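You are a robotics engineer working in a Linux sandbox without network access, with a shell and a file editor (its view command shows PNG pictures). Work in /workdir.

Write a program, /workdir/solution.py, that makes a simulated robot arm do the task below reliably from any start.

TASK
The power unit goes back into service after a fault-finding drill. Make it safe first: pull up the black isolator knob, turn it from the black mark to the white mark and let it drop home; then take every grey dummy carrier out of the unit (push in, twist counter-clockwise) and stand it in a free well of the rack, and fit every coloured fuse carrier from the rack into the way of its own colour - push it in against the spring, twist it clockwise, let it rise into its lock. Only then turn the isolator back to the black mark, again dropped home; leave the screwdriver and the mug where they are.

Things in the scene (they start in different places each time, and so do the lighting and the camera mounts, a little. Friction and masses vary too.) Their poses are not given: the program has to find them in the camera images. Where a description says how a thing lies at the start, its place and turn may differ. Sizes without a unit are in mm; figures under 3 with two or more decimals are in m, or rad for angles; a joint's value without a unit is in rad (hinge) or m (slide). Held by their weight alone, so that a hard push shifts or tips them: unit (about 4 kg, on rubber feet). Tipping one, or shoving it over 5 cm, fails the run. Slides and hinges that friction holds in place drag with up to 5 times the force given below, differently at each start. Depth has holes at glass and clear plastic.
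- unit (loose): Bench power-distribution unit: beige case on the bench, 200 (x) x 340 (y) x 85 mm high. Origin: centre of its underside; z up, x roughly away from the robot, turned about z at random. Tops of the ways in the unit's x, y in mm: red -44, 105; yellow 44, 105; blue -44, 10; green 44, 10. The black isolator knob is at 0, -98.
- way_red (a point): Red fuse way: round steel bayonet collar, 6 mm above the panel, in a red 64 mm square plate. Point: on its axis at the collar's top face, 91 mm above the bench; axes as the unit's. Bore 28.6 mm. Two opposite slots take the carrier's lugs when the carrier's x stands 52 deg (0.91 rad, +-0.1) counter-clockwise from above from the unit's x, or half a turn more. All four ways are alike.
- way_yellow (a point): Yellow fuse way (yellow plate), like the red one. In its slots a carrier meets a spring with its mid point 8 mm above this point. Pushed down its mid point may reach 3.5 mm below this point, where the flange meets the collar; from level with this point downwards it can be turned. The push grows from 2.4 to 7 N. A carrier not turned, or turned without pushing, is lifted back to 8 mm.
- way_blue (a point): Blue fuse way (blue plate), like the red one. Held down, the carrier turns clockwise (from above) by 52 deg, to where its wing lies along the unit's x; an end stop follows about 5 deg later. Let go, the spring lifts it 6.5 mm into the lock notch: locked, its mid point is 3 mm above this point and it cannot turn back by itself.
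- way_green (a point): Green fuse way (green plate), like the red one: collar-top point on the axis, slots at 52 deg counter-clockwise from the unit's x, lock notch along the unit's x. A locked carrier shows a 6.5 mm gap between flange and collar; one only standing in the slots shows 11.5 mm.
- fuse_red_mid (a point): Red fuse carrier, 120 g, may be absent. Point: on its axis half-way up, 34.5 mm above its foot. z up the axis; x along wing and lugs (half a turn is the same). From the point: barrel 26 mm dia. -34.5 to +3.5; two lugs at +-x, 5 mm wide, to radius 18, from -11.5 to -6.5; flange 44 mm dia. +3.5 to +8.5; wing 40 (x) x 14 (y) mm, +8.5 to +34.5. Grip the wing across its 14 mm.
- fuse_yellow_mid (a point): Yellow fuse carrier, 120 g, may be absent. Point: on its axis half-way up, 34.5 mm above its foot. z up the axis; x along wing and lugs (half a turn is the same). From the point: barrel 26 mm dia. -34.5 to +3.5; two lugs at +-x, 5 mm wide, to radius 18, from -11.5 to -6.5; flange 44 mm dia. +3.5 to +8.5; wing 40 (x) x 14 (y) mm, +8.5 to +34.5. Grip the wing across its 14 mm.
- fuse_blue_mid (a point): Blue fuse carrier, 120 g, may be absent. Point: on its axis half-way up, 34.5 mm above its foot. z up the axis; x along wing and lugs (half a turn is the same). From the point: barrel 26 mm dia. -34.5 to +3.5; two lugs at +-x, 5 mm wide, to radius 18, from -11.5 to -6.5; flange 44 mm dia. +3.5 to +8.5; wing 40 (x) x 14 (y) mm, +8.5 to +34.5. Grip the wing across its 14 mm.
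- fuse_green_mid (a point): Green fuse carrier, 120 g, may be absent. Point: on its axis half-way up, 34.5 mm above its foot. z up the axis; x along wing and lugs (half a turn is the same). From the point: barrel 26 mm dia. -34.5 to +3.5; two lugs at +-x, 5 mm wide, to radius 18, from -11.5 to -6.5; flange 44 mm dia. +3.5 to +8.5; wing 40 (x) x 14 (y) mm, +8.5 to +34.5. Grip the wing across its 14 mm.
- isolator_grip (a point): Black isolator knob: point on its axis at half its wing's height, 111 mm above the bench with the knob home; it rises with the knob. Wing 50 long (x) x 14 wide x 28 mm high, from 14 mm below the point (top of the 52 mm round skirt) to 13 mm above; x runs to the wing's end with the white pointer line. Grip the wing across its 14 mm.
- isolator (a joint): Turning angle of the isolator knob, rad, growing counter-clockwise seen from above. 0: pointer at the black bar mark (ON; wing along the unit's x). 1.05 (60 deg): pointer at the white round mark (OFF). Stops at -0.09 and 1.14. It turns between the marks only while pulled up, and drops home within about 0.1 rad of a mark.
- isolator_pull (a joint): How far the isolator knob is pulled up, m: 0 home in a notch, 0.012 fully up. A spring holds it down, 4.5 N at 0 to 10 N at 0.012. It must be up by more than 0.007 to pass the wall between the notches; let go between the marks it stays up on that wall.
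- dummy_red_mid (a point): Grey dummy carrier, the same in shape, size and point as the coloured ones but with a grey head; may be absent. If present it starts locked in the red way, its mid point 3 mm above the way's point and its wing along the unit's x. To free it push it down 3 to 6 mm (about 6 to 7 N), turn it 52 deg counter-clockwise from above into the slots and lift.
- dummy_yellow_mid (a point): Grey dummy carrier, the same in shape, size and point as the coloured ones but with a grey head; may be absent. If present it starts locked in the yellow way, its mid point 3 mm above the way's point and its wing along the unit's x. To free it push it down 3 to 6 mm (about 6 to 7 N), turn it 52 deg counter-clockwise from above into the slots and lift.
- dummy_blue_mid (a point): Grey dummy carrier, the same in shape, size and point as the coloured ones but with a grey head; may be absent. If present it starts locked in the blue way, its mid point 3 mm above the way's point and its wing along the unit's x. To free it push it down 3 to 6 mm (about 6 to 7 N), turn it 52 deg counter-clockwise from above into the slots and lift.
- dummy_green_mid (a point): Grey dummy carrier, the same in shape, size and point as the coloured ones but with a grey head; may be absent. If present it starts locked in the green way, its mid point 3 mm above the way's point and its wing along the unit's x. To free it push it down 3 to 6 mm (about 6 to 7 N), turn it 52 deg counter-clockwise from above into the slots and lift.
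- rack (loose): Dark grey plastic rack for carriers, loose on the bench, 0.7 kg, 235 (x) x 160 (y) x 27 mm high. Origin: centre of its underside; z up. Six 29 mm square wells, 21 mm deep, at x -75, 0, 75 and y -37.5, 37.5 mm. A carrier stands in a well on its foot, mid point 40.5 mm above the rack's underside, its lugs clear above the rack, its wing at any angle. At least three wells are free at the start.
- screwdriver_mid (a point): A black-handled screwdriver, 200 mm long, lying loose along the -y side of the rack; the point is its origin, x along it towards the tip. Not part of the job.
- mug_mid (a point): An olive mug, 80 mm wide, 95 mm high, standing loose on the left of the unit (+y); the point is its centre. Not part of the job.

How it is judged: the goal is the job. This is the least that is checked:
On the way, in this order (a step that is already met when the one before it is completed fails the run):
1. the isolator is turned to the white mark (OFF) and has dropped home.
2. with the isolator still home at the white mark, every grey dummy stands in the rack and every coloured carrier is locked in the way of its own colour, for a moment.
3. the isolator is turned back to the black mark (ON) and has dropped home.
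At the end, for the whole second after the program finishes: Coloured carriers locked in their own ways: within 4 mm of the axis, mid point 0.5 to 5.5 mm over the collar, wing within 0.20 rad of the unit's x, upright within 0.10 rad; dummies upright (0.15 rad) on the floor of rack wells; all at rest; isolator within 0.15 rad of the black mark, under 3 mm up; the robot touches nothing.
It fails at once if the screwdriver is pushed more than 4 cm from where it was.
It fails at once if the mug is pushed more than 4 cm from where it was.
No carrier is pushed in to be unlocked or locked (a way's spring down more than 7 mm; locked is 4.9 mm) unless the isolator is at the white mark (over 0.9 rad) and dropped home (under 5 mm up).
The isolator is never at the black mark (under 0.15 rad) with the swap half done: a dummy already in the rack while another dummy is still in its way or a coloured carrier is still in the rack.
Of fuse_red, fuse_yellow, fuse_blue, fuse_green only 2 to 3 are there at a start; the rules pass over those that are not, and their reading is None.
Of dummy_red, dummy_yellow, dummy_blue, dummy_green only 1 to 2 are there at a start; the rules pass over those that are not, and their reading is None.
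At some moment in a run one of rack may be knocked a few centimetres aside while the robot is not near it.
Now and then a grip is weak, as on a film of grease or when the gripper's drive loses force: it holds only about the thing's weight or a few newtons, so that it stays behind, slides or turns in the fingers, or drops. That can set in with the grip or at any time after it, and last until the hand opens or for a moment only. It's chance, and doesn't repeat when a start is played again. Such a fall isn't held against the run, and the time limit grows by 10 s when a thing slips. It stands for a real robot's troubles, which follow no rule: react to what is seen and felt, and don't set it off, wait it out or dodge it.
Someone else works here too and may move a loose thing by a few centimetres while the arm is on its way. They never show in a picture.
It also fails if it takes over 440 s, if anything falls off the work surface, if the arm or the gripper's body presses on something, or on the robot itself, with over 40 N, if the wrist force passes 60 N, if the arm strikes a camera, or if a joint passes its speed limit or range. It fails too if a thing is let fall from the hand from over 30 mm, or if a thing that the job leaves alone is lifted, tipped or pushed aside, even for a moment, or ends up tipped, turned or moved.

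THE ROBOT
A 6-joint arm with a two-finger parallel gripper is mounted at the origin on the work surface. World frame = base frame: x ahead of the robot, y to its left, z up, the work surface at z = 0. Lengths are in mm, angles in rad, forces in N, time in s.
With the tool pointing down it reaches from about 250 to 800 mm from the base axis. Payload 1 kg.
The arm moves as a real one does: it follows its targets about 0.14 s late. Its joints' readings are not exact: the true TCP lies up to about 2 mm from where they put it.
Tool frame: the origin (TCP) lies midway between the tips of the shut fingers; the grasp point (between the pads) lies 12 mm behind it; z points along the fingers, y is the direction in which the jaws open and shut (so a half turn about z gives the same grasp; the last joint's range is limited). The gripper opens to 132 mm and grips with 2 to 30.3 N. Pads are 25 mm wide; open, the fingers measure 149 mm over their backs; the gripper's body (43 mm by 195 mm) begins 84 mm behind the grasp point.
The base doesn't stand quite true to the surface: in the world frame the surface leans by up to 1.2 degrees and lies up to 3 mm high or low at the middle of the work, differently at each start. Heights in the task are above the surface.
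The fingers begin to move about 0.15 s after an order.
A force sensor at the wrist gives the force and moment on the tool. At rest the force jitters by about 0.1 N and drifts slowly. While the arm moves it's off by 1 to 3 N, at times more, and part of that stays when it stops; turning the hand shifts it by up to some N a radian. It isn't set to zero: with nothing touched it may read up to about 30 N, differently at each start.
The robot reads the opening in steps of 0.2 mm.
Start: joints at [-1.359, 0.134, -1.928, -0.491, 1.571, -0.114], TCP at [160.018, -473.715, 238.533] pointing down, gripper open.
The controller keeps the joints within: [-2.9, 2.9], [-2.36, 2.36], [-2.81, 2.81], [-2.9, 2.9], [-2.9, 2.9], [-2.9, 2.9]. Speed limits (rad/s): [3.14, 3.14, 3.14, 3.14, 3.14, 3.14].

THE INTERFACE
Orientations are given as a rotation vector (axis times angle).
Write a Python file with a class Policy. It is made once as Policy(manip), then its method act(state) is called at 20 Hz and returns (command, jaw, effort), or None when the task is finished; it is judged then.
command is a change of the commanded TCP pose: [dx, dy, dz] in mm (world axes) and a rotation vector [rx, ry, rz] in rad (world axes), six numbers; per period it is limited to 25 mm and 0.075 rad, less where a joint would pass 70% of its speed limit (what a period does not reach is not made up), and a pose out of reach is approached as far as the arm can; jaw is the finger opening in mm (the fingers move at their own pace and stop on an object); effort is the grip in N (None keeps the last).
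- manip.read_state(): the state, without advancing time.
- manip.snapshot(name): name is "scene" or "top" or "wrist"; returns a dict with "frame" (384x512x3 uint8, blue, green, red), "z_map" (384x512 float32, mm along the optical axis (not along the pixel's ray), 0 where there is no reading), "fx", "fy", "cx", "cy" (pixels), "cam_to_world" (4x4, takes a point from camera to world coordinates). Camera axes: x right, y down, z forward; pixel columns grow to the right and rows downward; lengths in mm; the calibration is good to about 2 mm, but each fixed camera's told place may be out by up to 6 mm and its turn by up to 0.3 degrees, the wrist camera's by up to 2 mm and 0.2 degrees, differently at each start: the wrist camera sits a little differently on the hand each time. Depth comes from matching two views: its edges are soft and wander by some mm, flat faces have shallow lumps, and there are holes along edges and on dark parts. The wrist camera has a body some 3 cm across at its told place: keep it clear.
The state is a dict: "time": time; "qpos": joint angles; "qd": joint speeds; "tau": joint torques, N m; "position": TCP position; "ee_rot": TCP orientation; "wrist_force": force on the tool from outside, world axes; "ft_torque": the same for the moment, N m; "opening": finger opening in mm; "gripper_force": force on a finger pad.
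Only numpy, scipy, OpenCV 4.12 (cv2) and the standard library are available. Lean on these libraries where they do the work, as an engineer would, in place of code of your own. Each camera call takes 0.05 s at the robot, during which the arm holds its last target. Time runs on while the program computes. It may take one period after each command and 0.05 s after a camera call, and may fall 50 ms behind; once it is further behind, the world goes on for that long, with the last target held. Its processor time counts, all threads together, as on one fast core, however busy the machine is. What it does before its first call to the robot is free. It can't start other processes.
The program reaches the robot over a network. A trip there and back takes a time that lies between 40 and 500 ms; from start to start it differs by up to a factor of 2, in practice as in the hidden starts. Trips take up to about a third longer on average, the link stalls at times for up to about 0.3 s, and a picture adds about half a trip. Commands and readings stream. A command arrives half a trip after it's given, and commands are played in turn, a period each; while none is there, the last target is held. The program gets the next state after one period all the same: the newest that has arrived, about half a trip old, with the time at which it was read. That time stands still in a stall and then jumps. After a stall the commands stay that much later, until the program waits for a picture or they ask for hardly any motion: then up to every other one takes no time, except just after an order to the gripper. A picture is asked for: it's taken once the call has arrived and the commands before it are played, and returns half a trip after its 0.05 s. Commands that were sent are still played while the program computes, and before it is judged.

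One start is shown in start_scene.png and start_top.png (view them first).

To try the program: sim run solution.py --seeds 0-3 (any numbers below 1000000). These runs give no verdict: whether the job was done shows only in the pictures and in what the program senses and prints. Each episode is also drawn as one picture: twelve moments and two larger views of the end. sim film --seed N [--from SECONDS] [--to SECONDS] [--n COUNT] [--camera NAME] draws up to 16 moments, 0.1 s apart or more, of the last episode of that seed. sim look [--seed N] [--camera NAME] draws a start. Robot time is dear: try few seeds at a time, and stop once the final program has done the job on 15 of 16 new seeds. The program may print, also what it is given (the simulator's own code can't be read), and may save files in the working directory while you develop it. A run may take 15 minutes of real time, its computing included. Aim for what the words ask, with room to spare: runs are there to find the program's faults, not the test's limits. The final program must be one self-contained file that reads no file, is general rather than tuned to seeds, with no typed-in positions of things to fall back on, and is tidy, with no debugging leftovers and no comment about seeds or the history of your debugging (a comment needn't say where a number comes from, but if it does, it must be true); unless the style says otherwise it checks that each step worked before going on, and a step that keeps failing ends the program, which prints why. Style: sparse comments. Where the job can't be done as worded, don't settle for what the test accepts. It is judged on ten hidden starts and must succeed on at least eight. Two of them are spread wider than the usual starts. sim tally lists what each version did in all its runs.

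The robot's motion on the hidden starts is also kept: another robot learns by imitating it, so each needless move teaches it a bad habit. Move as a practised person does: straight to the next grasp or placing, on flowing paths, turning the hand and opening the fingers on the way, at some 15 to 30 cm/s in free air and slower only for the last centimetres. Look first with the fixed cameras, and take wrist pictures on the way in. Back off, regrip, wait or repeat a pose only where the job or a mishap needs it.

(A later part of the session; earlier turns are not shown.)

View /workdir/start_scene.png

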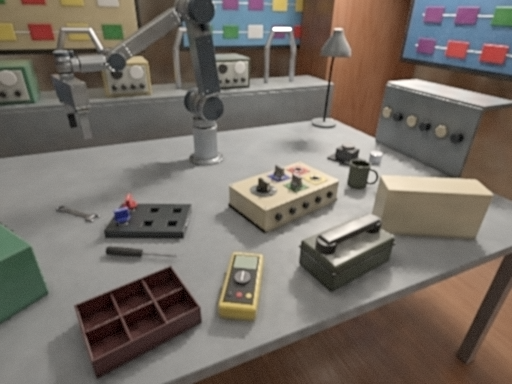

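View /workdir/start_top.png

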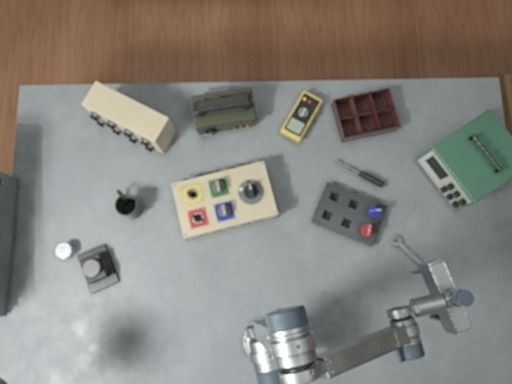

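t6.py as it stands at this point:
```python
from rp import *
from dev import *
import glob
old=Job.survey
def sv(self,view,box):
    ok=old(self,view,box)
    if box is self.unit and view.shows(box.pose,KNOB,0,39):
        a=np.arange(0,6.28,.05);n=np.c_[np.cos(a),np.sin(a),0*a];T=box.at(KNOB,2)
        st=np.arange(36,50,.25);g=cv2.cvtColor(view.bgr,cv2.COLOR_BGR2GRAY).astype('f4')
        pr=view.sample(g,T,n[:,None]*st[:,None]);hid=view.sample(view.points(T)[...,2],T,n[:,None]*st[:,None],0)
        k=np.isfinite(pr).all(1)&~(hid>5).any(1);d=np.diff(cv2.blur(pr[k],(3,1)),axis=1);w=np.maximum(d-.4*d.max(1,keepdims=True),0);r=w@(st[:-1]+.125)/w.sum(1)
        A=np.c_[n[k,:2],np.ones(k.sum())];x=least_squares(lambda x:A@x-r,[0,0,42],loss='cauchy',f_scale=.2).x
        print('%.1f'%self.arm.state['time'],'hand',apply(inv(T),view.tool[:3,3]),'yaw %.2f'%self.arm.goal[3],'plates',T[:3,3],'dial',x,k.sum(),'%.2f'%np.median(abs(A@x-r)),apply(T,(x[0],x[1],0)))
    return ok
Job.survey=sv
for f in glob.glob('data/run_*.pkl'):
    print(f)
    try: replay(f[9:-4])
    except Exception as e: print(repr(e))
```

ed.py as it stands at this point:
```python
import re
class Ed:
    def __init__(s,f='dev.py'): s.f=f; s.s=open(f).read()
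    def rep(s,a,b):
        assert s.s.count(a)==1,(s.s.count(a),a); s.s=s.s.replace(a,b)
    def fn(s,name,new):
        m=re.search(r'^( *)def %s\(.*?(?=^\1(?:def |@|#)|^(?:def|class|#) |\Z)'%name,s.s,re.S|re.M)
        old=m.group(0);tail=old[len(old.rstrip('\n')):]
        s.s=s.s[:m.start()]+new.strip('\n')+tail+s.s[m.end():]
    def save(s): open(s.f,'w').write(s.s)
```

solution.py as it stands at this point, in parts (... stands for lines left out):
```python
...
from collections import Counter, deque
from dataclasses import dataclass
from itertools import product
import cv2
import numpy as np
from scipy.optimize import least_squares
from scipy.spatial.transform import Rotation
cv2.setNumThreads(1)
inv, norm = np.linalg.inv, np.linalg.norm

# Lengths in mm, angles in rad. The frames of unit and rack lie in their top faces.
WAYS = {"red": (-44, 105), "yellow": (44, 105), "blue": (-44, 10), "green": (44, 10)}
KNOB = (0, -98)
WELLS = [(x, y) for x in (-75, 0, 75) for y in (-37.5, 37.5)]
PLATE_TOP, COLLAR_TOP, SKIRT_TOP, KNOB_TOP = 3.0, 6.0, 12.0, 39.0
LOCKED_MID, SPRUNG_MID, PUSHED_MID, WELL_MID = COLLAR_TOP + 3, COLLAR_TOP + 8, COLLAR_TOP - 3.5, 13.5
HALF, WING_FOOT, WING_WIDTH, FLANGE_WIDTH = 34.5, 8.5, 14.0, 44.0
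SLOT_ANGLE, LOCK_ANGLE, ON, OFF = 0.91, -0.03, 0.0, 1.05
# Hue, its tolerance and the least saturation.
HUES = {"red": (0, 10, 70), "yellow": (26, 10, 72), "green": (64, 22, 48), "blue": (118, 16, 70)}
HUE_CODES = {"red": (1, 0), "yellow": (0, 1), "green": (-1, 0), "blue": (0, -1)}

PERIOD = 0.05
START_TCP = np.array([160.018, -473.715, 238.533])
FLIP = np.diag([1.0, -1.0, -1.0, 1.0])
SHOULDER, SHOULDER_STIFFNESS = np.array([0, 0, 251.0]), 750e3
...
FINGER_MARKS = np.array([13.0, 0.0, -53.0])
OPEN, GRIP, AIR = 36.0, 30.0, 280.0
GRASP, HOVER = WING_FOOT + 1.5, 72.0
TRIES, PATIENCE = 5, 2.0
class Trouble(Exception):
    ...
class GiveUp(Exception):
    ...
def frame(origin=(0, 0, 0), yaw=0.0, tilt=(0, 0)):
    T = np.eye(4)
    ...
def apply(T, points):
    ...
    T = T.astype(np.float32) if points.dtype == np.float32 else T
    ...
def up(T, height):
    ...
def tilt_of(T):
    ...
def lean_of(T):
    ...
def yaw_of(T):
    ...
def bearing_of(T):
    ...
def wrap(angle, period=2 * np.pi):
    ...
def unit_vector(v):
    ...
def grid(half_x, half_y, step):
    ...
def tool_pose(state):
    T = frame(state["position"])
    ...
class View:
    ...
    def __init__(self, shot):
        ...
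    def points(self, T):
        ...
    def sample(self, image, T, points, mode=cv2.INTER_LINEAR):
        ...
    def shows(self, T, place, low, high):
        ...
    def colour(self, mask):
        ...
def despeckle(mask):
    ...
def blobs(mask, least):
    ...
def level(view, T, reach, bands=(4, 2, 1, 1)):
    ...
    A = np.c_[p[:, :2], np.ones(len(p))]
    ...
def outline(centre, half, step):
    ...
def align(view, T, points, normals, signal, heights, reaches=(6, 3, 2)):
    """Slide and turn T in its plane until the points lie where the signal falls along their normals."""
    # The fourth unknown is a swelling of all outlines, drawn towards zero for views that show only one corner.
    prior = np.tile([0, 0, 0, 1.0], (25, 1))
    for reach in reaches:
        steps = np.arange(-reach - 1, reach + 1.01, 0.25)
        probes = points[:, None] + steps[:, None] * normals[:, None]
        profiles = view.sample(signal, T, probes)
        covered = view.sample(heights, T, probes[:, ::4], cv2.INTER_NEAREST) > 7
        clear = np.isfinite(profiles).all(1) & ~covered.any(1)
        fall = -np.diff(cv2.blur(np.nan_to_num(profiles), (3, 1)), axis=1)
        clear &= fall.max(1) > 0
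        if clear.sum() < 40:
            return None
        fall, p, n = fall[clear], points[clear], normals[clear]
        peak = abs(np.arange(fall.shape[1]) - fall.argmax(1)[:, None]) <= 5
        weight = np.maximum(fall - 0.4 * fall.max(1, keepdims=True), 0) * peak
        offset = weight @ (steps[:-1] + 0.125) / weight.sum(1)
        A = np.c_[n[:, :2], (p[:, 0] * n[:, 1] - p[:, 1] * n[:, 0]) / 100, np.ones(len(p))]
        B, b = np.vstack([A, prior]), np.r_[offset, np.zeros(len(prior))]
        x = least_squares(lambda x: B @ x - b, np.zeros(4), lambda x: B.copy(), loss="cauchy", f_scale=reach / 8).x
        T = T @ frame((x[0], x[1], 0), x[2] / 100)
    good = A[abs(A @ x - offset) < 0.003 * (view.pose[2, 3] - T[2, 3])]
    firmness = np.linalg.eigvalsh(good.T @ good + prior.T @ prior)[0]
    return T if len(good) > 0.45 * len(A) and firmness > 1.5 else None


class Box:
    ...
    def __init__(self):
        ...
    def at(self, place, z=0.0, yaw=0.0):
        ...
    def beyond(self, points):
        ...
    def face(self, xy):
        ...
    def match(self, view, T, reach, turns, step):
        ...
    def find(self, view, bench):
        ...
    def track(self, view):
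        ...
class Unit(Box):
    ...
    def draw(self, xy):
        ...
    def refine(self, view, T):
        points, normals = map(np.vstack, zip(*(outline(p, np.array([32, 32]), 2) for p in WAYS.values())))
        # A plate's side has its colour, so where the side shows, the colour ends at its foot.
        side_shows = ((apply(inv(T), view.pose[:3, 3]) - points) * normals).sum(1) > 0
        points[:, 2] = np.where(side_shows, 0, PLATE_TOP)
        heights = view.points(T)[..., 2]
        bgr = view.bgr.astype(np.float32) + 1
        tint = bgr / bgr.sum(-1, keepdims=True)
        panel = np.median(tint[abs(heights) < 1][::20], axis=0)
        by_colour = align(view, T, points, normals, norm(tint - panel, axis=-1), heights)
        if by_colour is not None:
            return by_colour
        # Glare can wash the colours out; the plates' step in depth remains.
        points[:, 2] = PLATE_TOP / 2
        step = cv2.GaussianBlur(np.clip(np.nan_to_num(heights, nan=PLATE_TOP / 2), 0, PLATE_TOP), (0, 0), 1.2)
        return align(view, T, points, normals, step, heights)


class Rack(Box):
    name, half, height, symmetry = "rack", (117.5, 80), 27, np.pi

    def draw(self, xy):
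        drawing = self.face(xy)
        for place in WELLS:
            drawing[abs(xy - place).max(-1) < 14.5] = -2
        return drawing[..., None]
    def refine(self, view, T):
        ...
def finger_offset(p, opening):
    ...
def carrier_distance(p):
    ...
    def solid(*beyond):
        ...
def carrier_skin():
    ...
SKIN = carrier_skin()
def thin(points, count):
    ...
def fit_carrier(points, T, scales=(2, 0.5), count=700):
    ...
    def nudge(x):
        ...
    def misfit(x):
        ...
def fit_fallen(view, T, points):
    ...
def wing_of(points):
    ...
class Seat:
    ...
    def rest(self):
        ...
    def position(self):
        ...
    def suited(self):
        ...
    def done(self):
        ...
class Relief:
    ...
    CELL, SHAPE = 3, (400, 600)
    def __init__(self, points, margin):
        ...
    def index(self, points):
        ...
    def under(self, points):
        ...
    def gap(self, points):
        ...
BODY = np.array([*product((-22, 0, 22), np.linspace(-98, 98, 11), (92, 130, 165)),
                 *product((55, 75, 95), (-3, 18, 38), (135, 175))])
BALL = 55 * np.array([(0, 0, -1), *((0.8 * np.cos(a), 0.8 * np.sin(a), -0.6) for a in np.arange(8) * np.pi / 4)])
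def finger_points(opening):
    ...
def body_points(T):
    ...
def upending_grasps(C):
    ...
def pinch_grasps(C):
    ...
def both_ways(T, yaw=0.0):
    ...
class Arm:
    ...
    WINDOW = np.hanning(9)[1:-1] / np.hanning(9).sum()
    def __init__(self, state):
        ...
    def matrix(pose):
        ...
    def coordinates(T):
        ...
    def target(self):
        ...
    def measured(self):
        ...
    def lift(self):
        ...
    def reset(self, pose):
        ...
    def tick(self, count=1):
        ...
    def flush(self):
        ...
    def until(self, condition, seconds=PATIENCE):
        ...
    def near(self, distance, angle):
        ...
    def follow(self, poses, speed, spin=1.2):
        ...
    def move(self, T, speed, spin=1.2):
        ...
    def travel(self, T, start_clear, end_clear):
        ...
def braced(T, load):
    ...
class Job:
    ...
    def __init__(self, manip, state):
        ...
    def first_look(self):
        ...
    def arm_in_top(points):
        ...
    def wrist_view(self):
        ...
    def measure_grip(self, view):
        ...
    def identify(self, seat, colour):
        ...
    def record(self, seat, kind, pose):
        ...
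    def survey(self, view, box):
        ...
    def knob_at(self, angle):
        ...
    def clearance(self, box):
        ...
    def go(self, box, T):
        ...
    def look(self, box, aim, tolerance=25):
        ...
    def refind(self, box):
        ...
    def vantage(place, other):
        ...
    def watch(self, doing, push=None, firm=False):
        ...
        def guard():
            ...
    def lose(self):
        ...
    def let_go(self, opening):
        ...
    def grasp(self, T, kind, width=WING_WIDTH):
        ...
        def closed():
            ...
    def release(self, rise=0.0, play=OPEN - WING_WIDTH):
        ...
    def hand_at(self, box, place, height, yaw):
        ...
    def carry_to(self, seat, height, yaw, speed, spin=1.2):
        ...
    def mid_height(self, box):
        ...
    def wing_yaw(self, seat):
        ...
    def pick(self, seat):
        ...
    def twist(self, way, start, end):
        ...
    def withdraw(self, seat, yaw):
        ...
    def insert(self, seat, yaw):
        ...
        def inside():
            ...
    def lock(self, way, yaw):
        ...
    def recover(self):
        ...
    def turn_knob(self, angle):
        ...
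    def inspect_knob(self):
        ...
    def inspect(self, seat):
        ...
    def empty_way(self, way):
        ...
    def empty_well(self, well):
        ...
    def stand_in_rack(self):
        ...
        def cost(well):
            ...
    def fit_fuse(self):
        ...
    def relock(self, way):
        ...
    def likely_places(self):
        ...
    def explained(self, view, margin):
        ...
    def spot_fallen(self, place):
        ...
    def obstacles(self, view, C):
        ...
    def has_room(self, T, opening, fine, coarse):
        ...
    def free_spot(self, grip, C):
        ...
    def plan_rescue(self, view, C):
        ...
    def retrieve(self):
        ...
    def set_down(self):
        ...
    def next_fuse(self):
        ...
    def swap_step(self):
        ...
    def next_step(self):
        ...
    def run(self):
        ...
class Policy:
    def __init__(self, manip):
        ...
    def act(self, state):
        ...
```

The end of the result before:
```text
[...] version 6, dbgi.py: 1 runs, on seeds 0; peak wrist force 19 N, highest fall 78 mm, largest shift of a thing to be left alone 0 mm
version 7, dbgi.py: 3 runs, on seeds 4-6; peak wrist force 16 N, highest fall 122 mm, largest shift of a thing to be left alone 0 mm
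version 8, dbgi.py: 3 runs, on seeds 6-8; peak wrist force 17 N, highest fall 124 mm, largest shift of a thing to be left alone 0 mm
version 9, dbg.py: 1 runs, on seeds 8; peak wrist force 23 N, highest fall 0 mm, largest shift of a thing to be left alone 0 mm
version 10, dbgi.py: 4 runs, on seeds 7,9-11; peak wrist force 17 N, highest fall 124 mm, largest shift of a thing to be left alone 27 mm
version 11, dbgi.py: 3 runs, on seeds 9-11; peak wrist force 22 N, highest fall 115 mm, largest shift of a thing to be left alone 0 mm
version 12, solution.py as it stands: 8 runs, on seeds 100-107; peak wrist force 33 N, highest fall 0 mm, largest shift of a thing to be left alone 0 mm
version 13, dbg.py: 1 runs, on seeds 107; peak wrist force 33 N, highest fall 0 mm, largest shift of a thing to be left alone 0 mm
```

```bash
cd /workdir && sed -n 358,700p dev.py
```

```bash
cd /workdir && sed -n 700,1012p dev.py
```

```text


def fit_carrier(points, T, scales=(2, 0.5), count=700):
    """A carrier's pose fitted to points from a guess, and the share of the points that lie on it."""
    p = apply(inv(T), thin(points, count))

    def nudge(x):
        step = np.eye(4)
        step[:3, :3], step[:3, 3] = cv2.Rodrigues(x[3:] / 25)[0], x[:3]
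        return step

    def misfit(x):
        step = nudge(x)
        return np.r_[carrier_distance((p - step[:3, 3]) @ step[:3, :3]), 0.1 * x]

    x = np.zeros(6)
    for scale in scales:
        loss = "soft_l1" if scale > 1 else "cauchy"
        x = least_squares(misfit, x, loss=loss, f_scale=scale, max_nfev=12, ftol=1e-3).x
    return T @ nudge(x), np.mean(abs(misfit(x)[:-6]) < 1.3)


def fit_fallen(view, T, points):
    """The pose in frame T of a carrier lying any way up among the points, or None."""
    turns = Rotation.random(500, random_state=0).as_matrix()
    few, camera = thin(points, 100), apply(inv(T), view.pose[:3, 3])
    middle = few.mean(0) - 11 * unit_vector(camera - few.mean(0))
    starts = middle - turns @ (0, 0, 4)
    misses = np.minimum(abs(carrier_distance((few - starts[:, None]) @ turns)), 8).mean(1)
    best = (0.55, None)
    for i in np.argsort(misses)[:10]:
        guess = frame(starts[i])
        guess[:3, :3] = turns[i]
        pose, share = fit_carrier(points, guess, (4, 1), 250)
        depth = view.sample(view.local[..., 2], T @ pose, SKIN[None], cv2.INTER_NEAREST)[0]
        seen_through = np.mean(depth > apply(inv(view.pose) @ T @ pose, SKIN)[:, 2] + 5)
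        if share - 2 * seen_through > best[0]:
            best = (share - 2 * seen_through, pose)
    return None if best[1] is None else fit_carrier(points, best[1], (0.7,))[0]


def wing_of(points):
    """Centre of the top face and direction of an upright wing, from points on it."""
    top = points[points[:, 2] > np.percentile(points[:, 2], 95) - 3]
    spread = np.linalg.eigh(np.cov(top[:, :2].T))[1]
    return np.r_[top[:, :2].mean(0), np.median(top[:, 2])], wrap(np.arctan2(spread[1, 1], spread[0, 1]), np.pi)


@dataclass(eq=False)
class Seat:
    """A way or a well, and what is known of the carrier in it (its pose in the frame of the box)."""
    box: Box
    place: tuple
    colour: str = None
    kind: str = None
    pose: np.ndarray = None
    checked: bool = False
    guessed: bool = True

    @property
    def rest(self):
        return frame((*self.place, LOCKED_MID if self.colour else WELL_MID))

    @property
    def position(self):
        return self.box.at(self.place)[:3, 3]

    @property
    def suited(self):
        return self.kind == (self.colour or "grey")

    @property
    def done(self):
        if not self.suited:
            return False
        off = inv(self.rest) @ self.pose
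        seated = norm(off[:2, 3]) < 3.5 and abs(off[2, 3]) < 1.6 and lean_of(off) < 0.08
        return seated and (not self.colour or abs(wrap(yaw_of(off), np.pi)) < 0.15)


# Room for the hand round a fallen carrier

class Relief:
    """The highest point over each patch of the bench, spread sideways by a margin."""
    CELL, SHAPE = 3, (400, 600)

    def __init__(self, points, margin):
        self.cells = np.zeros(self.SHAPE, np.float32)
        np.maximum.at(self.cells, self.index(points), points[:, 2].astype(np.float32))
        size = 2 * round(margin / self.CELL) + 1
        self.cells = cv2.dilate(self.cells, cv2.getStructuringElement(cv2.MORPH_ELLIPSE, (size, size)))

    def index(self, points):
        cell = np.nan_to_num(points[..., :2]) / self.CELL + np.divide(self.SHAPE, 2)
        return tuple(np.moveaxis(np.clip(cell, 0, np.subtract(self.SHAPE, 1)).astype(int), -1, 0))

    def under(self, points):
        return self.cells[self.index(points)]

    def gap(self, points):
        return (points[:, 2] - self.under(points)).min()


BODY = np.array([*product((-22, 0, 22), np.linspace(-98, 98, 11), (92, 130, 165)),
                 *product((55, 75, 95), (-3, 18, 38), (135, 175))])
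BALL = 55 * np.array([(0, 0, -1), *((0.8 * np.cos(a), 0.8 * np.sin(a), -0.6) for a in np.arange(8) * np.pi / 4)])


def finger_points(opening):
    sides = [s * (opening / 2 + t) for s in (-1, 1) for t in (0, 4, 8.5)]
    return np.array(list(product(np.linspace(-13, 13, 7), sides, np.arange(0, 96, 5))))


def body_points(T):
    """Points under the gripper's body, camera and wrist at a hand pose; None if the arm cannot take it."""
    wrist = apply(T, (0, 0, 216))
    heading = np.arctan2(wrist[1], wrist[0]) - np.arcsin(min(57 / np.hypot(*wrist[:2]), 1))
    ahead, left = np.array([np.cos(heading), np.sin(heading), 0]), np.array([-np.sin(heading), np.cos(heading), 0])
    link = unit_vector(np.cross(left, T[:3, 2]))
    forearm_end = wrist - 156 * link - 57 * left
    folded = link[2] > 0.45 or forearm_end @ ahead < 135 + 200 * max(link[2], 0)
    if folded or norm(forearm_end - SHOULDER) > 670 or abs(wrap(yaw_of(T) - heading)) > 2.3:
        return None
    return np.vstack([apply(T, BODY), *(centre + BALL for centre in np.linspace(wrist, forearm_end, 4))])


def upending_grasps(C):
    """Grasps by the wing, or by the flange leaning towards the head, each with the width that it closes on."""
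    if lean_of(C) < 0.9:
        yield up(C, GRASP), WING_WIDTH
    heading = np.arctan2(C[1, 2], C[0, 2])
    for lean in (0.7, 0.9, 0.5, 0.3):
        yield up(frame(apply(C, (0, 0, 6)), heading) @ frame(tilt=(0, lean)), -6.5), FLANGE_WIDTH


def pinch_grasps(C):
    """Any grasps from above whose two contacts face each other, the surest first."""
    skin, found = apply(C, SKIN), []
    for yaw, tilt in product(np.arange(18) * np.pi / 18, ((0, 0), (0, 0.3), (0, -0.3), (0.25, 0), (-0.25, 0))):
        T = up(frame(C[:3, 3], yaw) @ frame(tilt=tilt), -5)
        local = apply(inv(T), skin)
        for slide in range(-24, 25, 6):
            p = local[(abs(local[:, 0] - slide) < 11) & (local[:, 2] > 0)]
            if len(p) < 30:
                continue
            low, high = p[:, 1].min(), p[:, 1].max()
            a, b = p[p[:, 1] < low + 1.5].mean(0), p[p[:, 1] > high - 1.5].mean(0)
            skew = norm((b - a)[::2]) / (high - low)
            if skew < 0.4 and min(a[2], b[2]) > 3:
                risk = skew + abs(a[0] + b[0]) / 120 + abs((a[0] + b[0]) / 2 - slide) / 40 + norm(tilt) / 3
                found.append((risk, T @ frame((slide, (low + high) / 2, 0)), high - low + 1))
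    return [grasp[1:] for grasp in sorted(found, key=lambda grasp: grasp[0])]


def both_ways(T, yaw=0.0):
    return sorted((T, T @ frame(yaw=np.pi)), key=lambda T: abs(wrap(yaw_of(T) - yaw)))


# Moving

class Arm:
    """Streams smoothed straight moves. Poses are those of the hand: the tool frame with z turned upward."""
    WINDOW = np.hanning(9)[1:-1] / np.hanning(9).sum()

    def __init__(self, state):
        self.state = state
        self.recent, self.lifts = deque(maxlen=len(self.WINDOW)), deque(maxlen=4)
        self.jaw, self.guard = state["opening"], None
        start = self.measured
        # The arm starts sagging a little below its first target.
        if norm(start[:3, 3] - START_TCP) < 3:
            start = frame(START_TCP, yaw_of(start))
        self.reset(self.coordinates(start))

    @staticmethod
    def matrix(pose):
        return frame(pose[:3], pose[3], pose[4:])

    @staticmethod
    def coordinates(T):
        return np.r_[T[:3, 3], bearing_of(T) + wrap(yaw_of(T) - bearing_of(T)), tilt_of(T)]

    @property
    def target(self):
        return self.matrix(self.goal)

    @property
    def measured(self):
        return tool_pose(self.state) @ FLIP

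    @property
    def lift(self):
        """The smoothed upward force on the hand, not set to zero."""
        return np.mean(self.lifts)

    def reset(self, pose):
        self.goal = self.sent = pose
        self.recent.extend([pose] * len(self.WINDOW))
        self.guard = None

    def tick(self, count=1):
        for _ in range(count):
            self.recent.append(self.goal)
            pose = self.WINDOW @ np.array(self.recent)
            turn = Rotation.from_matrix(self.matrix(pose)[:3, :3] @ self.matrix(self.sent)[:3, :3].T)
            command = np.r_[pose[:3] - self.sent[:3], turn.as_rotvec()]
            self.sent = pose
            yield command, self.jaw, GRIP
            self.lifts.append(self.state["wrist_force"][2])
            if self.guard:
                self.guard()

    def flush(self):
        yield from self.tick(len(self.WINDOW) - 1)

    def until(self, condition, seconds=PATIENCE):
        for _ in range(round(seconds / PERIOD)):
            if condition():
                return True
            yield from self.tick()
        return condition()

    def near(self, distance, angle):
        off = inv(self.target) @ self.measured
        return norm(off[:3, 3]) < distance and Rotation.from_matrix(off[:3, :3]).magnitude() < angle

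    def follow(self, poses, speed, spin=1.2):
        path = np.array([self.goal, *poses])
        legs = np.diff(path, axis=0)
        spin = min(spin, 0.7) if norm(path[:, 4:], axis=1).max() > 0.3 else spin
        times = np.maximum(norm(legs[:, :3], axis=1) / speed, (abs(legs[:, 3]) + norm(legs[:, 4:], axis=1)) / spin)
        times = np.r_[0, np.cumsum(times + 1e-6)]
        for t in np.linspace(0, times[-1], max(round(times[-1] / PERIOD + 0.3), 1) + 1)[1:]:
            self.goal = np.array([np.interp(t, times, column) for column in path.T])
            yield from self.tick()

    def move(self, T, speed, spin=1.2):
        yield from self.follow([self.coordinates(T)], speed, spin)

    def travel(self, T, start_clear, end_clear):
        """Arc over to T; below the two clear heights the hand goes straight up and down."""
        first, last = self.goal, self.coordinates(T)
        span = norm(last[:2] - first[:2])
        if span > 12 or norm(last[4:] - first[4:]) > 0.3:
            leave, arrive = first.copy(), last.copy()
            leave[2], arrive[2] = max(first[2], start_clear), max(last[2] + 15, end_clear)
            share = min(80 / max(span, 1), 0.4)
            crest = leave + (arrive - leave) * (share if leave[2] < arrive[2] else 1 - share)
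            crest[2] = max(leave[2], arrive[2])
            yield from self.follow([leave, crest, arrive], AIR)
        yield from self.follow([last], 150)


def braced(T, load):
    """The target that holds the hand at T while a downward load makes the shoulder give."""
    x, y = T[:2, 3]
    return frame(SHOULDER, 0, np.array([y, -x]) * load / SHOULDER_STIFFNESS) @ frame(-SHOULDER) @ T


class Job:
    """What is known of the scene, and the steps of the job as generators of commands."""

    def __init__(self, manip, state):
        self.manip, self.arm = manip, Arm(state)
        self.unit, self.rack = Unit(), Rack()
        self.ways = {colour: Seat(self.unit, place, colour) for colour, place in WAYS.items()}
        self.wells = [Seat(self.rack, place) for place in WELLS]
        self.seats = [*self.ways.values(), *self.wells]
        self.knob_angle, self.knob_lift, self.knob_checked = ON, 0.0, False
        self.held, self.grip, self.width = None, frame((0, 0, -GRASP)), WING_WIDTH
        self.box, self.engaged = None, False
        self.lost, self.lost_at, self.things = [], None, None
        self.top, self.bench, self.clutter, self.top_shift = None, None, None, None
        self.mount, self.offsets, self.free_force = None, [], None

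    def log(self, *a): pass  #DBG

    # Seeing

    def first_look(self):
        self.top = view = View(self.manip.snapshot("top"))
        self.mount = inv(tool_pose(self.arm.state)) @ self.manip.snapshot("wrist")["cam_to_world"]
        self.bench = level(view, frame((450, 0, 0)), (350, 600), (15, 8, 5, 5))
        if self.bench is None or not (self.unit.find(view, self.bench) and self.rack.find(view, self.bench)):
            raise GiveUp("the unit or the rack is not in the top picture")
        points = {box: view.points(box.pose) for box in (self.unit, self.rack)}
        p = view.points(self.bench)
        others = (self.unit.beyond(points[self.unit]) > 15) & (self.rack.beyond(points[self.rack]) > 15)
        # Flat things hardly show in depth, but their outlines do.
        grey = cv2.cvtColor(view.bgr, cv2.COLOR_BGR2GRAY)
        outlines = cv2.morphologyEx(grey, cv2.MORPH_GRADIENT, np.ones((3, 3))) > 28
        things = others & ~self.arm_in_top(p) & (despeckle(p[..., 2] > 12) | outlines & (p[..., 2] > -12))
        self.clutter = np.maximum(p[things], (-np.inf, -np.inf, 10))
        for seat in self.seats:
            p = points[seat.box]
            mask = (abs(p[..., 2] - 39) < 21) & (np.hypot(p[..., 0] - seat.place[0], p[..., 1] - seat.place[1]) < 26)
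            if mask.sum() > 15:
                wing = p[mask & (p[..., 2] > np.percentile(p[mask, 2], 95) - 12)] * (1, 1, 0)
                seat.kind = "grey" if seat.colour else view.colour(mask)
                seat.pose = seat.rest @ frame(yaw=0 if seat.colour else wing_of(wing)[1])
        self.log("first", [(s.kind, None if s.pose is None else float(round(yaw_of(s.pose), 2))) for s in self.seats], self.unit.pose[:3, 3], self.rack.pose[:3, 3])  #DBG

    @staticmethod
    def arm_in_top(points):
        return cv2.dilate(despeckle(points[..., 2] > 220).astype(np.uint8), np.ones((11, 11))) > 0

    def wrist_view(self):
        """Take a wrist picture; the open fingers in it correct the camera's told place."""
        arm = self.arm
        yield from arm.flush()
        view = View(self.manip.snapshot("wrist"))
        arm.state = self.manip.read_state()
        view.tool = view.pose @ inv(self.mount)
        p = apply(self.mount, view.local)
        if not self.held and abs(arm.state["opening"] - OPEN) < 1 and len(self.offsets) < 5:
            if (offset := finger_offset(p, arm.state["opening"])) is not None:
                self.offsets.append(offset)
                self.log("offset", offset)  #DBG
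        shift = -np.median(self.offsets, axis=0) if self.offsets else np.zeros(3)
        view.pose = view.tool @ frame(shift) @ self.mount
        hand = (p[..., 2] < 5) | (norm(p, axis=-1) < (58 if self.held else 0))
        view.hand = cv2.dilate(hand.astype(np.uint8), np.ones((7, 7))) > 0
        if not (yield from arm.until(lambda: arm.near(12, 0.06))):
            arm.reset(arm.coordinates(arm.measured))
            raise Trouble("the arm did not reach its pose")
        self.free_force = arm.state["wrist_force"]
        if self.held:
            self.measure_grip(view)
        return view

    def measure_grip(self, view):
        """The held carrier's pose in the hand."""
        p = view.points(view.tool @ FLIP).reshape(-1, 3)
        p = p[(abs(p) < 55).all(1)]
        p = p[(abs(p[:, 1]) < self.width / 2 - 2) | (p[:, 0] > 16) | (p[:, 2] < -4)]
        p = p[carrier_distance(apply(inv(self.grip), p)) < 20]
        if len(p) < 300 or self.arm.state["opening"] < self.width - 4:
            raise Trouble("the carrier is not in the hand")
        grip, share = fit_carrier(p, self.grip, count=1500)
        if share < 0.75 and (grip := fit_fallen(view, view.tool @ FLIP, p)) is None:
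            raise Trouble("the carrier's pose in the hand is unclear")
        self.log("grip", grip[:3, 3], round(yaw_of(grip), 3), np.degrees(tilt_of(grip)), round(share, 2), len(p))  #DBG
        if self.width == WING_WIDTH:
```

```text
        if self.width == WING_WIDTH:
            # On a wing the pads fix all but the sliding and pitching between them.
            grip = frame((grip[0, 3], 0, grip[2, 3]), 0, (0, tilt_of(grip)[1]))
        self.grip = grip

    def identify(self, seat, colour):
        """Which carrier stands in a seat; its history counts for more than its looks."""
        if seat.kind and (not seat.guessed or seat.colour or colour == "grey"):
            return seat.kind
        return self.lost[0] if self.lost and not seat.kind and colour not in self.lost else colour

    def record(self, seat, kind, pose):
        if kind != seat.kind:
            if seat.kind and not seat.guessed:
                self.lost.append(seat.kind)
                self.lost_at = seat.position
            if kind in self.lost:
                self.lost.remove(kind)
        seat.kind, seat.pose, seat.checked, seat.guessed = kind, pose, True, False

    def survey(self, view, box):
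        """Locate a box in a wrist picture and read its seats and knob. Returns whether it showed."""
        before = box.pose
        if not box.track(view):
            return False
        self.log("track", box.name, box.pose[:3, 3], round(yaw_of(box.pose), 4), tilt_of(box.pose) * 1000)  #DBG
        if self.top_shift is None:
            shift = box.pose[:3, 3] - before[:3, 3]
            self.top_shift = shift if norm(shift[:2]) < 18 else shift * (0, 0, 1)
            self.bench = frame(self.top_shift) @ self.bench
            self.rack.pose = frame(self.top_shift) @ self.rack.pose
        p = view.points(box.pose)
        raised = (p[..., 2] > 10) & (p[..., 2] < 80) & ~view.hand
        p = p[raised]
        for seat in self.seats:
            mid = seat.rest[2, 3]
            if seat.box is not box or not view.shows(box.pose, seat.place, mid + WING_FOOT, mid + HALF):
                continue
            near = norm(p[:, :2] - seat.place, axis=1) < 27
            if near.sum() < 200:
                self.record(seat, None, None)
                continue
            top, yaw = wing_of(p[near])
            pose, share = fit_carrier(p[near], frame(top - (0, 0, HALF), yaw))
            foot = apply(pose, (0, 0, -HALF))
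            if share > 0.7 and norm(foot[:2] - seat.place) < 6 and foot[2] < box.rim - 3 and lean_of(pose) < 0.3:
                mask = raised.copy()
                mask[raised] = near
                self.record(seat, self.identify(seat, view.colour(mask)), pose)
            else:
                seat.checked = False
            self.log("seat", seat.colour or seat.place, seat.kind, seat.checked, pose[:3, 3] - seat.rest[:3, 3], round(yaw_of(pose), 3), np.degrees(tilt_of(pose)), round(share, 2))  #DBG
        if box is self.unit and view.shows(box.pose, KNOB, SKIRT_TOP, KNOB_TOP):
            near = norm(p[:, :2] - KNOB, axis=1) < 30
            if near.sum() > 300:
                top, yaw = wing_of(p[near])
                self.log("knob", top - (*KNOB, KNOB_TOP), yaw)  #DBG
                if norm(top[:2] - KNOB) < 6 and abs(top[2] - KNOB_TOP - 6) < 9:
                    self.knob_angle, self.knob_lift = 0.5 + wrap(yaw - 0.5, np.pi), top[2] - KNOB_TOP
                    self.knob_checked = True
        return True

    def knob_at(self, angle):
        return abs(self.knob_angle - angle) < 0.13 and self.knob_lift < 2

    def clearance(self, box):
        """The height at which the hand and its load pass over everything on a box, or on the bench."""
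        load = HALF + GRASP if self.held else 0
        return (box or self.unit).pose[2, 3] + WELL_MID + HALF + 18 + load + (0 if box else 20)

    def go(self, box, T):
        self.engaged = False
        yield from self.arm.travel(T, self.clearance(self.box), self.clearance(box))
        self.box = box

    def look(self, box, aim, tolerance=25):
        """Go to the hand pose aim() over a box and take a picture there; follow if the box has moved."""
        for _ in range(3):
            target = aim()
            yield from self.go(box, target)
            view = yield from self.wrist_view()
            if not self.survey(view, box):
                yield from self.refind(box)
            elif norm(aim()[:2, 3] - target[:2, 3]) < tolerance:
                return
        raise Trouble(f"the {box.name} could not be located")

    def refind(self, box):
        yield from self.go(box, box.at((0, 0), 210, self.arm.goal[3] - yaw_of(box.pose)))
        view = yield from self.wrist_view()
        if not self.survey(view, box):
            view = View(self.manip.snapshot("top"))
            view.pose[:3, 3] += 0 if self.top_shift is None else self.top_shift
            before = box.pose
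            if box.find(view, self.bench) and abs(wrap(yaw_of(box.pose) - yaw_of(before))) > np.pi / 2:
                box.pose = box.pose @ frame(yaw=np.pi) if box is self.rack else before

    @staticmethod
    def vantage(place, other):
        """Where to look down at a place so that another one shows too."""
        if other is None:
            return place
        line = np.subtract(other, place)
        return place + line * max(0, 1 - 110 / norm(line))

    # Handling

    def watch(self, doing, push=None, firm=False):
        """Stop the step if the hand is loaded too much or its grip gives way."""
        arm = self.arm
        force, moment = self.free_force, arm.state["ft_torque"][2]

        def guard():
            state = arm.state
            if self.held and state["opening"] < self.width - 4:
                raise Trouble(f"the grip was lost while {doing}")
            if firm and (state["opening"] > self.width + 1.7 or state["gripper_force"] < GRIP / 3):
                raise Trouble(f"the grip gave way while {doing}")
            load = state["wrist_force"] - force
            jammed = firm and abs(state["ft_torque"][2] - moment) > 0.6
            if jammed or push and (abs(load[2]) > push or norm(load) > 35):
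                raise Trouble(f"the hand met resistance while {doing}")
        arm.guard = guard

    def lose(self):
        """Note that the carrier has left the hand; right over an empty seat it is first sought there."""
        hand = self.arm.measured
        seat = min(self.seats, key=lambda s: norm(s.position[:2] - hand[:2, 3]))
        if not seat.kind and norm(seat.position[:2] - hand[:2, 3]) < 12:
            seat.kind, seat.checked, seat.guessed = self.held, False, False
            seat.pose = up(seat.rest, 5) @ frame(yaw=yaw_of(inv(seat.box.pose) @ hand))
        else:
            self.lost.append(self.held)
            self.lost_at = hand[:3, 3]
        self.let_go(OPEN)

    def let_go(self, opening):
        self.arm.jaw, self.arm.guard = opening, None
        self.held, self.grip, self.width = None, frame((0, 0, -GRASP)), WING_WIDTH

    def grasp(self, T, kind, width=WING_WIDTH):
        arm = self.arm
        self.watch("reaching down", 12)
        yield from arm.move(up(T, 36), 180)
        yield from arm.move(up(T, 10), 100)
        yield from arm.move(T, 45)
        yield from arm.tick(3)
        arm.jaw, arm.guard, self.engaged = 0, None, True
        tolerance = 1.2 if width == WING_WIDTH else 6

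        def closed():
            return arm.state["gripper_force"] > GRIP / 2 and abs(arm.state["opening"] - width) < tolerance
        if not (yield from arm.until(closed)):
            raise Trouble("the fingers did not get a firm grip")
        self.log("grasp", arm.state["opening"], arm.state["gripper_force"], apply(inv(T), arm.measured[:3, 3]))  #DBG
        self.held, self.grip = kind, frame((0, 0, -GRASP))
        self.width = width if width == WING_WIDTH else arm.state["opening"]

    def release(self, rise=0.0, play=OPEN - WING_WIDTH):
        arm = self.arm
        self.let_go(self.width + play)
        T = up(arm.target, rise)
        yield from arm.move(T, 25)
        yield from arm.tick(5)
        yield from arm.move(up(T, 34), 140)
        if arm.jaw > OPEN:
            # Wide fingers must be clear of the carrier before they narrow again.
            yield from arm.move(up(T, 60), 140)
            yield from arm.tick(3)
        arm.jaw, self.engaged = OPEN, False

    def hand_at(self, box, place, height, yaw):
        """The hand pose that puts a carrier's mid point at a height over a place."""
        return box.at(place, height, yaw) @ inv(self.grip)

    def carry_to(self, seat, height, yaw, speed, spin=1.2):
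        yield from self.arm.move(self.hand_at(seat.box, seat.place, height, yaw), speed, spin)

    def mid_height(self, box):
        return (inv(box.pose) @ self.arm.measured @ self.grip)[2, 3]

    def wing_yaw(self, seat):
        """Of the two ways round to grip a wing, the one that needs the least turning."""
        yaw = yaw_of(seat.pose)
        if seat.colour:
            return 0.45 + wrap(yaw - 0.45, np.pi)
        base, bearing = yaw_of(self.rack.pose), bearing_of(self.rack.at(seat.place))
        options = bearing + wrap(base + yaw + np.array([0, np.pi]) - bearing)
        cost = abs(options - self.arm.goal[3]) + abs(options - yaw_of(self.unit.pose) - SLOT_ANGLE)
        cost += 0.2 * abs(options - bearing) + 10 * (abs(options - bearing) > 2.5)
        return options[cost.argmin()] - base

    def pick(self, seat):
        """Grip the carrier in a seat. Returns its pose, or None if the picture calls for another step."""
        kind, yaw, box = seat.kind, self.wing_yaw(seat), seat.box
        place = self.vantage(seat.place, KNOB if seat.colour and not self.knob_checked else None)
        seat.checked = False
        yield from self.look(box, lambda: self.hand_at(box, place, seat.rest[2, 3] + HOVER, yaw), 90)
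        if not seat.checked:
            yield from self.inspect(seat)
        if seat.colour and not self.knob_checked:
            yield from self.inspect_knob()
        if seat.kind != kind or seat.done or seat.colour and not self.knob_at(OFF):
            return None
        tilt = tilt_of(seat.pose) if lean_of(seat.pose) > 0.035 else (0, 0)
        pose = frame(seat.pose[:3, 3], self.wing_yaw(seat), tilt)
        yield from self.grasp(up(box.pose @ pose, GRASP), kind)
        seat.checked = False
        return pose

    def twist(self, way, start, end):
        """Push the held carrier down against the spring and turn it."""
        self.watch("turning a carrier", 25, firm=True)
        yield from self.carry_to(way, PUSHED_MID, start, 28)
        yield from self.arm.tick(6)
        yield from self.carry_to(way, PUSHED_MID, end, 28, 1.0)
        yield from self.arm.tick(4)

    def withdraw(self, seat, yaw):
        self.watch("lifting a carrier", 20, firm=True)
        yield from self.carry_to(seat, seat.box.rim + 20, yaw, 55)
        yield from self.carry_to(seat, seat.box.rim + HALF + 5, yaw, 120)
        seat.kind, seat.pose, seat.checked, self.engaged = None, None, True, False
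        self.watch("carrying")

    def insert(self, seat, yaw):
        """Bring the held carrier's foot into an empty seat."""
        arm, box = self.arm, seat.box
        entry = box.rim + HALF
        yield from self.look(box, lambda: self.hand_at(box, seat.place, entry + 35, yaw), 10)
        if seat.kind:
            return False
        self.watch("lowering a carrier", 10)
        yield from self.carry_to(seat, entry + 16, yaw, 80)
        yield from self.carry_to(seat, entry + 4, yaw, 40)

        # Readings come late, so the target stays close to the rim until the foot is felt to have passed it.
        def inside():
            return self.mid_height(box) < entry - 2.5
        lead = np.clip(28 * (seat.position[:2] ** 2).sum() / SHOULDER_STIFFNESS, 5, 11)
        for height in np.arange(entry + 3.2, entry - lead, -0.8):
            yield from self.carry_to(seat, height, yaw, 20)
            if inside():
                break
        if not (yield from arm.until(inside)):
            raise Trouble("the carrier did not enter its seat")
        seat.kind, seat.pose, seat.checked, seat.guessed = self.held, seat.rest @ frame(yaw=yaw), False, False
        self.engaged = True
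        self.watch("lowering a carrier", 14)
        return True

    def lock(self, way, yaw):
        yield from self.twist(way, yaw, LOCK_ANGLE)
        way.pose = way.rest
        yield from self.release(4)

    def recover(self):
        """Take the load off the hand and let go of anything that is in a seat."""
        arm = self.arm
        arm.guard = None
        if norm(arm.goal[:3] - arm.sent[:3]) < 25:
            arm.reset(arm.sent)
        if self.engaged:
            # Opened this wide, the fingers clear the wing however far it has been left behind.
            yield from self.release(play=42)
        elif self.held and arm.state["opening"] < self.width - 4:
            self.lose()
        elif self.held:
            self.watch("carrying")

    # Steps

    def turn_knob(self, angle):
        arm, unit = self.arm, self.unit
        fitted = [way for way in self.ways.values() if way.suited and not way.checked]
        place = self.vantage(KNOB, fitted[0].place if fitted else None)
        self.knob_checked = False
        yield from self.look(unit, lambda: unit.at(place, KNOB_TOP + 52, self.knob_angle), 90)
        if unseen := [way for way in fitted if not way.checked]:
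            yield from self.inspect(unseen[0])
            return
        if not self.knob_checked:
            yield from self.inspect_knob()
        if self.knob_at(angle) or angle == ON and self.swap_step():
            return
        start, low = self.knob_angle, SKIRT_TOP + 2
        yield from self.grasp(unit.at(KNOB, low + self.knob_lift, start), "knob")
        self.knob_checked = False
        self.watch("turning the knob", 25, firm=True)
        for load in (12, 22):
            yield from arm.move(braced(unit.at(KNOB, low + 11, start), load), 40)
            if (yield from arm.until(lambda: (inv(unit.pose) @ arm.measured)[2, 3] > low + 8.5)):
                break
        else:
            raise Trouble("the knob did not come up")
        self.log("pull", self.free_force[2] - arm.lift, load)  #DBG
        if self.free_force[2] - arm.lift < 5.5:
            raise Trouble("the fingers slid on the knob")
        yield from arm.move(braced(unit.at(KNOB, low + 11, angle), load), 40, 1.0)
        yield from arm.tick(5)
        self.knob_angle, self.knob_lift = angle, 0.0
        yield from self.release()

    def inspect_knob(self):
        yaw = self.arm.goal[3] - yaw_of(self.unit.pose)
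        yield from self.look(self.unit, lambda: self.unit.at(KNOB, KNOB_TOP + 55, yaw))
        if not self.knob_checked:
            raise Trouble("the knob could not be read")

    def inspect(self, seat):
        yaw = self.wing_yaw(seat)
        yield from self.look(seat.box, lambda: self.hand_at(seat.box, seat.place, seat.rest[2, 3] + HOVER + 20, yaw))
        if not seat.checked:
```

```bash
cd /workdir && python3 t6.py 2>&1 | tail -20; grep -n -E "knob|grasp|pull|trouble" data/run_744.txt | tail -30; cat dbgtail.py
```

```text
data/run_744.pkl
4.7 hand [-1.51 -7.68 96.07] yaw 0.14 plates [482.77 -10.9   87.9 ] dial [-0.03  0.61 45.8 ] 105 0.11 [482.65 -10.31  87.89]
11.6 hand [-21.59 104.74  98.7 ] yaw 0.15 plates [483.46 -10.56  88.16] dial [ 0.16  1.03 46.01] 115 0.13 [483.47  -9.51  88.15]
46.0 hand [-42.94 105.35  88.79] yaw 1.06 plates [483.17  -9.74  87.85] dial [-0.51  1.58 46.3 ] 79 0.12 [482.43  -8.26  87.85]
53.1 hand [18.94 97.9  94.56] yaw 1.21 plates [483.1  -10.14  88.28] dial [ 0.37  1.49 46.28] 58 0.12 [483.24  -8.61  88.26]
55.4 s: the hand met resistance while turning the knob
57.4 hand [ 1.23 -0.84 85.76] yaw 1.21 plates [481.92 -10.03  87.97] dial [ 0.21  0.8  45.87] 96 0.10 [482.02  -9.21  87.97]
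63.7 hand [ 0.4  -0.05 87.86] yaw 0.15 plates [482.57 -10.83  87.96] dial [ 0.07  0.6  45.81] 96 0.16 [482.55 -10.22  87.96]
Done: the carriers are swapped and the isolator is on.
2:0.00 STEP turn_knob [1.05] None []
5:4.70 knob [ 1.93  1.04 -0.29] 0.007159257579898881
6:6.53 grasp 13.908 29.915631115436554 [0.37 1.2  0.42]
7:7.72 pull 8.436255982248397 12
12:11.64 knob [ 0.66  2.48 -0.35] 1.0534189393339375
13:13.90 grasp 13.908 29.955443143844604 [ 0.11 -0.06  0.3 ]
29:28.19 grasp 13.908 29.91607367992401 [ 0.11 -0.12  0.35]
37:42.21 grasp 13.908 29.929473996162415 [ 0.17 -0.05  0.43]
41:45.98 knob [-0.12  3.55 -0.51] 1.0619527853659276
42:50.93 STEP turn_knob [0.0] None []
47:53.11 knob [ 0.4   3.25 -0.55] 1.0597324851965357
48:55.33 grasp 13.908 29.99622792005539 [ 0.22  0.84 -0.04]
49:55.38 trouble the hand met resistance while turning the knob
50:56.16 STEP turn_knob [0.0] None []
53:57.43 knob [ 0.77  2.65 -0.35] 1.0556369405173527
54:59.58 grasp 13.908 29.993847906589508 [0.23 0.13 0.26]
55:60.67 pull 9.219106078093258 12
56:62.52 STEP inspect_knob [] None []
59:63.67 knob [ 2.01  1.12 -0.38] 0.005592920179743999

import pickle, time as _t
np.set_printoptions(precision=2, suppress=True, linewidth=200)
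_P = Policy
class _M:
    def __init__(s, m): s.m = m; s.pics = []
    def read_state(s): return s.m.read_state()
    def snapshot(s, n):
        k = s.m.snapshot(n); s.pics.append((n, s.m.read_state(), k)); return k
class Policy(_P):
    def __init__(s, m):
        super().__init__(_M(m)); s.rec = []; s.lines = []
        def log(job, *a):
            s.lines.append('%.2f ' % job.arm.state['time'] + ' '.join(str(x) for x in a))
        Job.log = log
    def act(s, st):
        try: r = super().act(st)
        except Exception:
            import traceback; traceback.print_exc(); print(traceback.format_exc()); r = None
        s.rec.append((st, s.job.arm.sent.copy(), s.job.arm.jaw))
        if r is None:
            name = '/workdir/data/run_%d' % abs(s.rec[0][0]['wrist_force'][0] * 1000)
            pickle.dump((s.rec, s.manip.pics[:40], s.lines), open(name + '.pkl', 'wb'))
            open(name + '.txt', 'w').write('\n'.join(s.lines) + '\n')
            print(name); print('\n'.join(l for l in s.lines if 'TROUBLE' in l or 'NOTE' in l))
        return r
```

```bash
cd /workdir && python3 - <<'P'
from ed import Ed
e=Ed()
e.rep("PLATE_TOP, COLLAR_TOP, SKIRT_TOP, KNOB_TOP = 3.0, 6.0, 12.0, 39.0\n","DIAL_TOP, PLATE_TOP, COLLAR_TOP, SKIRT_TOP, KNOB_TOP = 2.0, 3.0, 6.0, 12.0, 39.0\nDIAL_RADIUS = 46.0\n")
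e.rep("""    # The fourth unknown is a swelling of all outlines, drawn towards zero for views that show only one corner.
    prior = np.tile([0, 0, 0, 1.0], (25, 1))
""","""    # The fourth unknown is a swelling of all outlines, drawn towards zero for views that show only one corner.
    prior = np.tile([0, 0, 0, 1.0], (25, 1))
    if np.allclose(np.cross(points, normals), 0):
        # A circle leaves the turn open.
        prior = np.vstack([prior, [0, 0, 5, 0]])
""")
e.rep("""        return align(view, T, points, normals, step, heights)

""","""        return align(view, T, points, normals, step, heights)

    def knob_axis(self, view):
        \"\"\"The knob's place, from the rim of its dark dial where that shows.\"\"\"
        angles = np.arange(0, 2 * np.pi, 0.04)
        normals = np.c_[np.cos(angles), np.sin(angles), 0 * angles]
        T, dark = self.at(KNOB, DIAL_TOP), -cv2.cvtColor(view.bgr, cv2.COLOR_BGR2GRAY).astype(np.float32)
        T = align(view, T, DIAL_RADIUS * normals, normals, dark, view.points(T)[..., 2], (3, 2))
        return KNOB if T is None else (inv(self.pose) @ T)[:2, 3]

""")
e.rep("self.knob_angle, self.knob_lift, self.knob_checked = ON, 0.0, False","self.knob_axis, self.knob_angle, self.knob_lift, self.knob_checked = KNOB, ON, 0.0, False")
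e.rep("""                    self.knob_checked = True
""","""                    self.knob_axis, self.knob_checked = box.knob_axis(view), True
                    self.log("knob axis", np.subtract(self.knob_axis, KNOB))  #DBG
""")
e.rep("""        start, low = self.knob_angle, SKIRT_TOP + 2
        yield from self.grasp(unit.at(KNOB, low""","""        axis, start, low = self.knob_axis, self.knob_angle, SKIRT_TOP + 2
        yield from self.grasp(unit.at(axis, low""")
e.rep('self.watch("turning the knob", 25, firm=True)','self.watch("turning the knob", 32, firm=True)')
e.rep("braced(unit.at(KNOB, low + 11, start)","braced(unit.at(axis, low + 11, start)")
e.rep("braced(unit.at(KNOB, low + 11, angle)","braced(unit.at(axis, low + 11, angle)")
e.rep("norm(load) > 35","norm(load) > push + 12")
e.save()
P
grep -n "self.watch(" dev.py; cat rp.py
```

```text
855:        self.watch("reaching down", 12)
925:        self.watch("turning a carrier", 25, firm=True)
932:        self.watch("lifting a carrier", 20, firm=True)
936:        self.watch("carrying")
945:        self.watch("lowering a carrier", 10)
961:        self.watch("lowering a carrier", 14)
981:            self.watch("carrying")
1001:        self.watch("turning the knob", 32, firm=True)
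1083:            self.watch("turning a carrier", 25, firm=True)
1210:        self.watch("lifting a fallen carrier")
1231:        self.watch("setting a carrier down", 12)
import pickle,sys,numpy as np
import dev
np.set_printoptions(precision=2,suppress=True,linewidth=200)
class M:
    def __init__(s,pics): s.p=list(pics);s.st=None
    def snapshot(s,n):
        m,s.st,k=s.p.pop(0);assert m==n,(m,n);return k
    def read_state(s): return s.st
def replay(name,verbose=False):
    rec,pics,lines=pickle.load(open('data/run_%s.pkl'%name,'rb'))
    P=dev.Policy(M(pics))
    if verbose: dev.Job.log=lambda j,*a:print('%.2f'%j.arm.state['time'],*a)
    for st,c,j in rec:
        if P.act(st) is None:break
    return P
```

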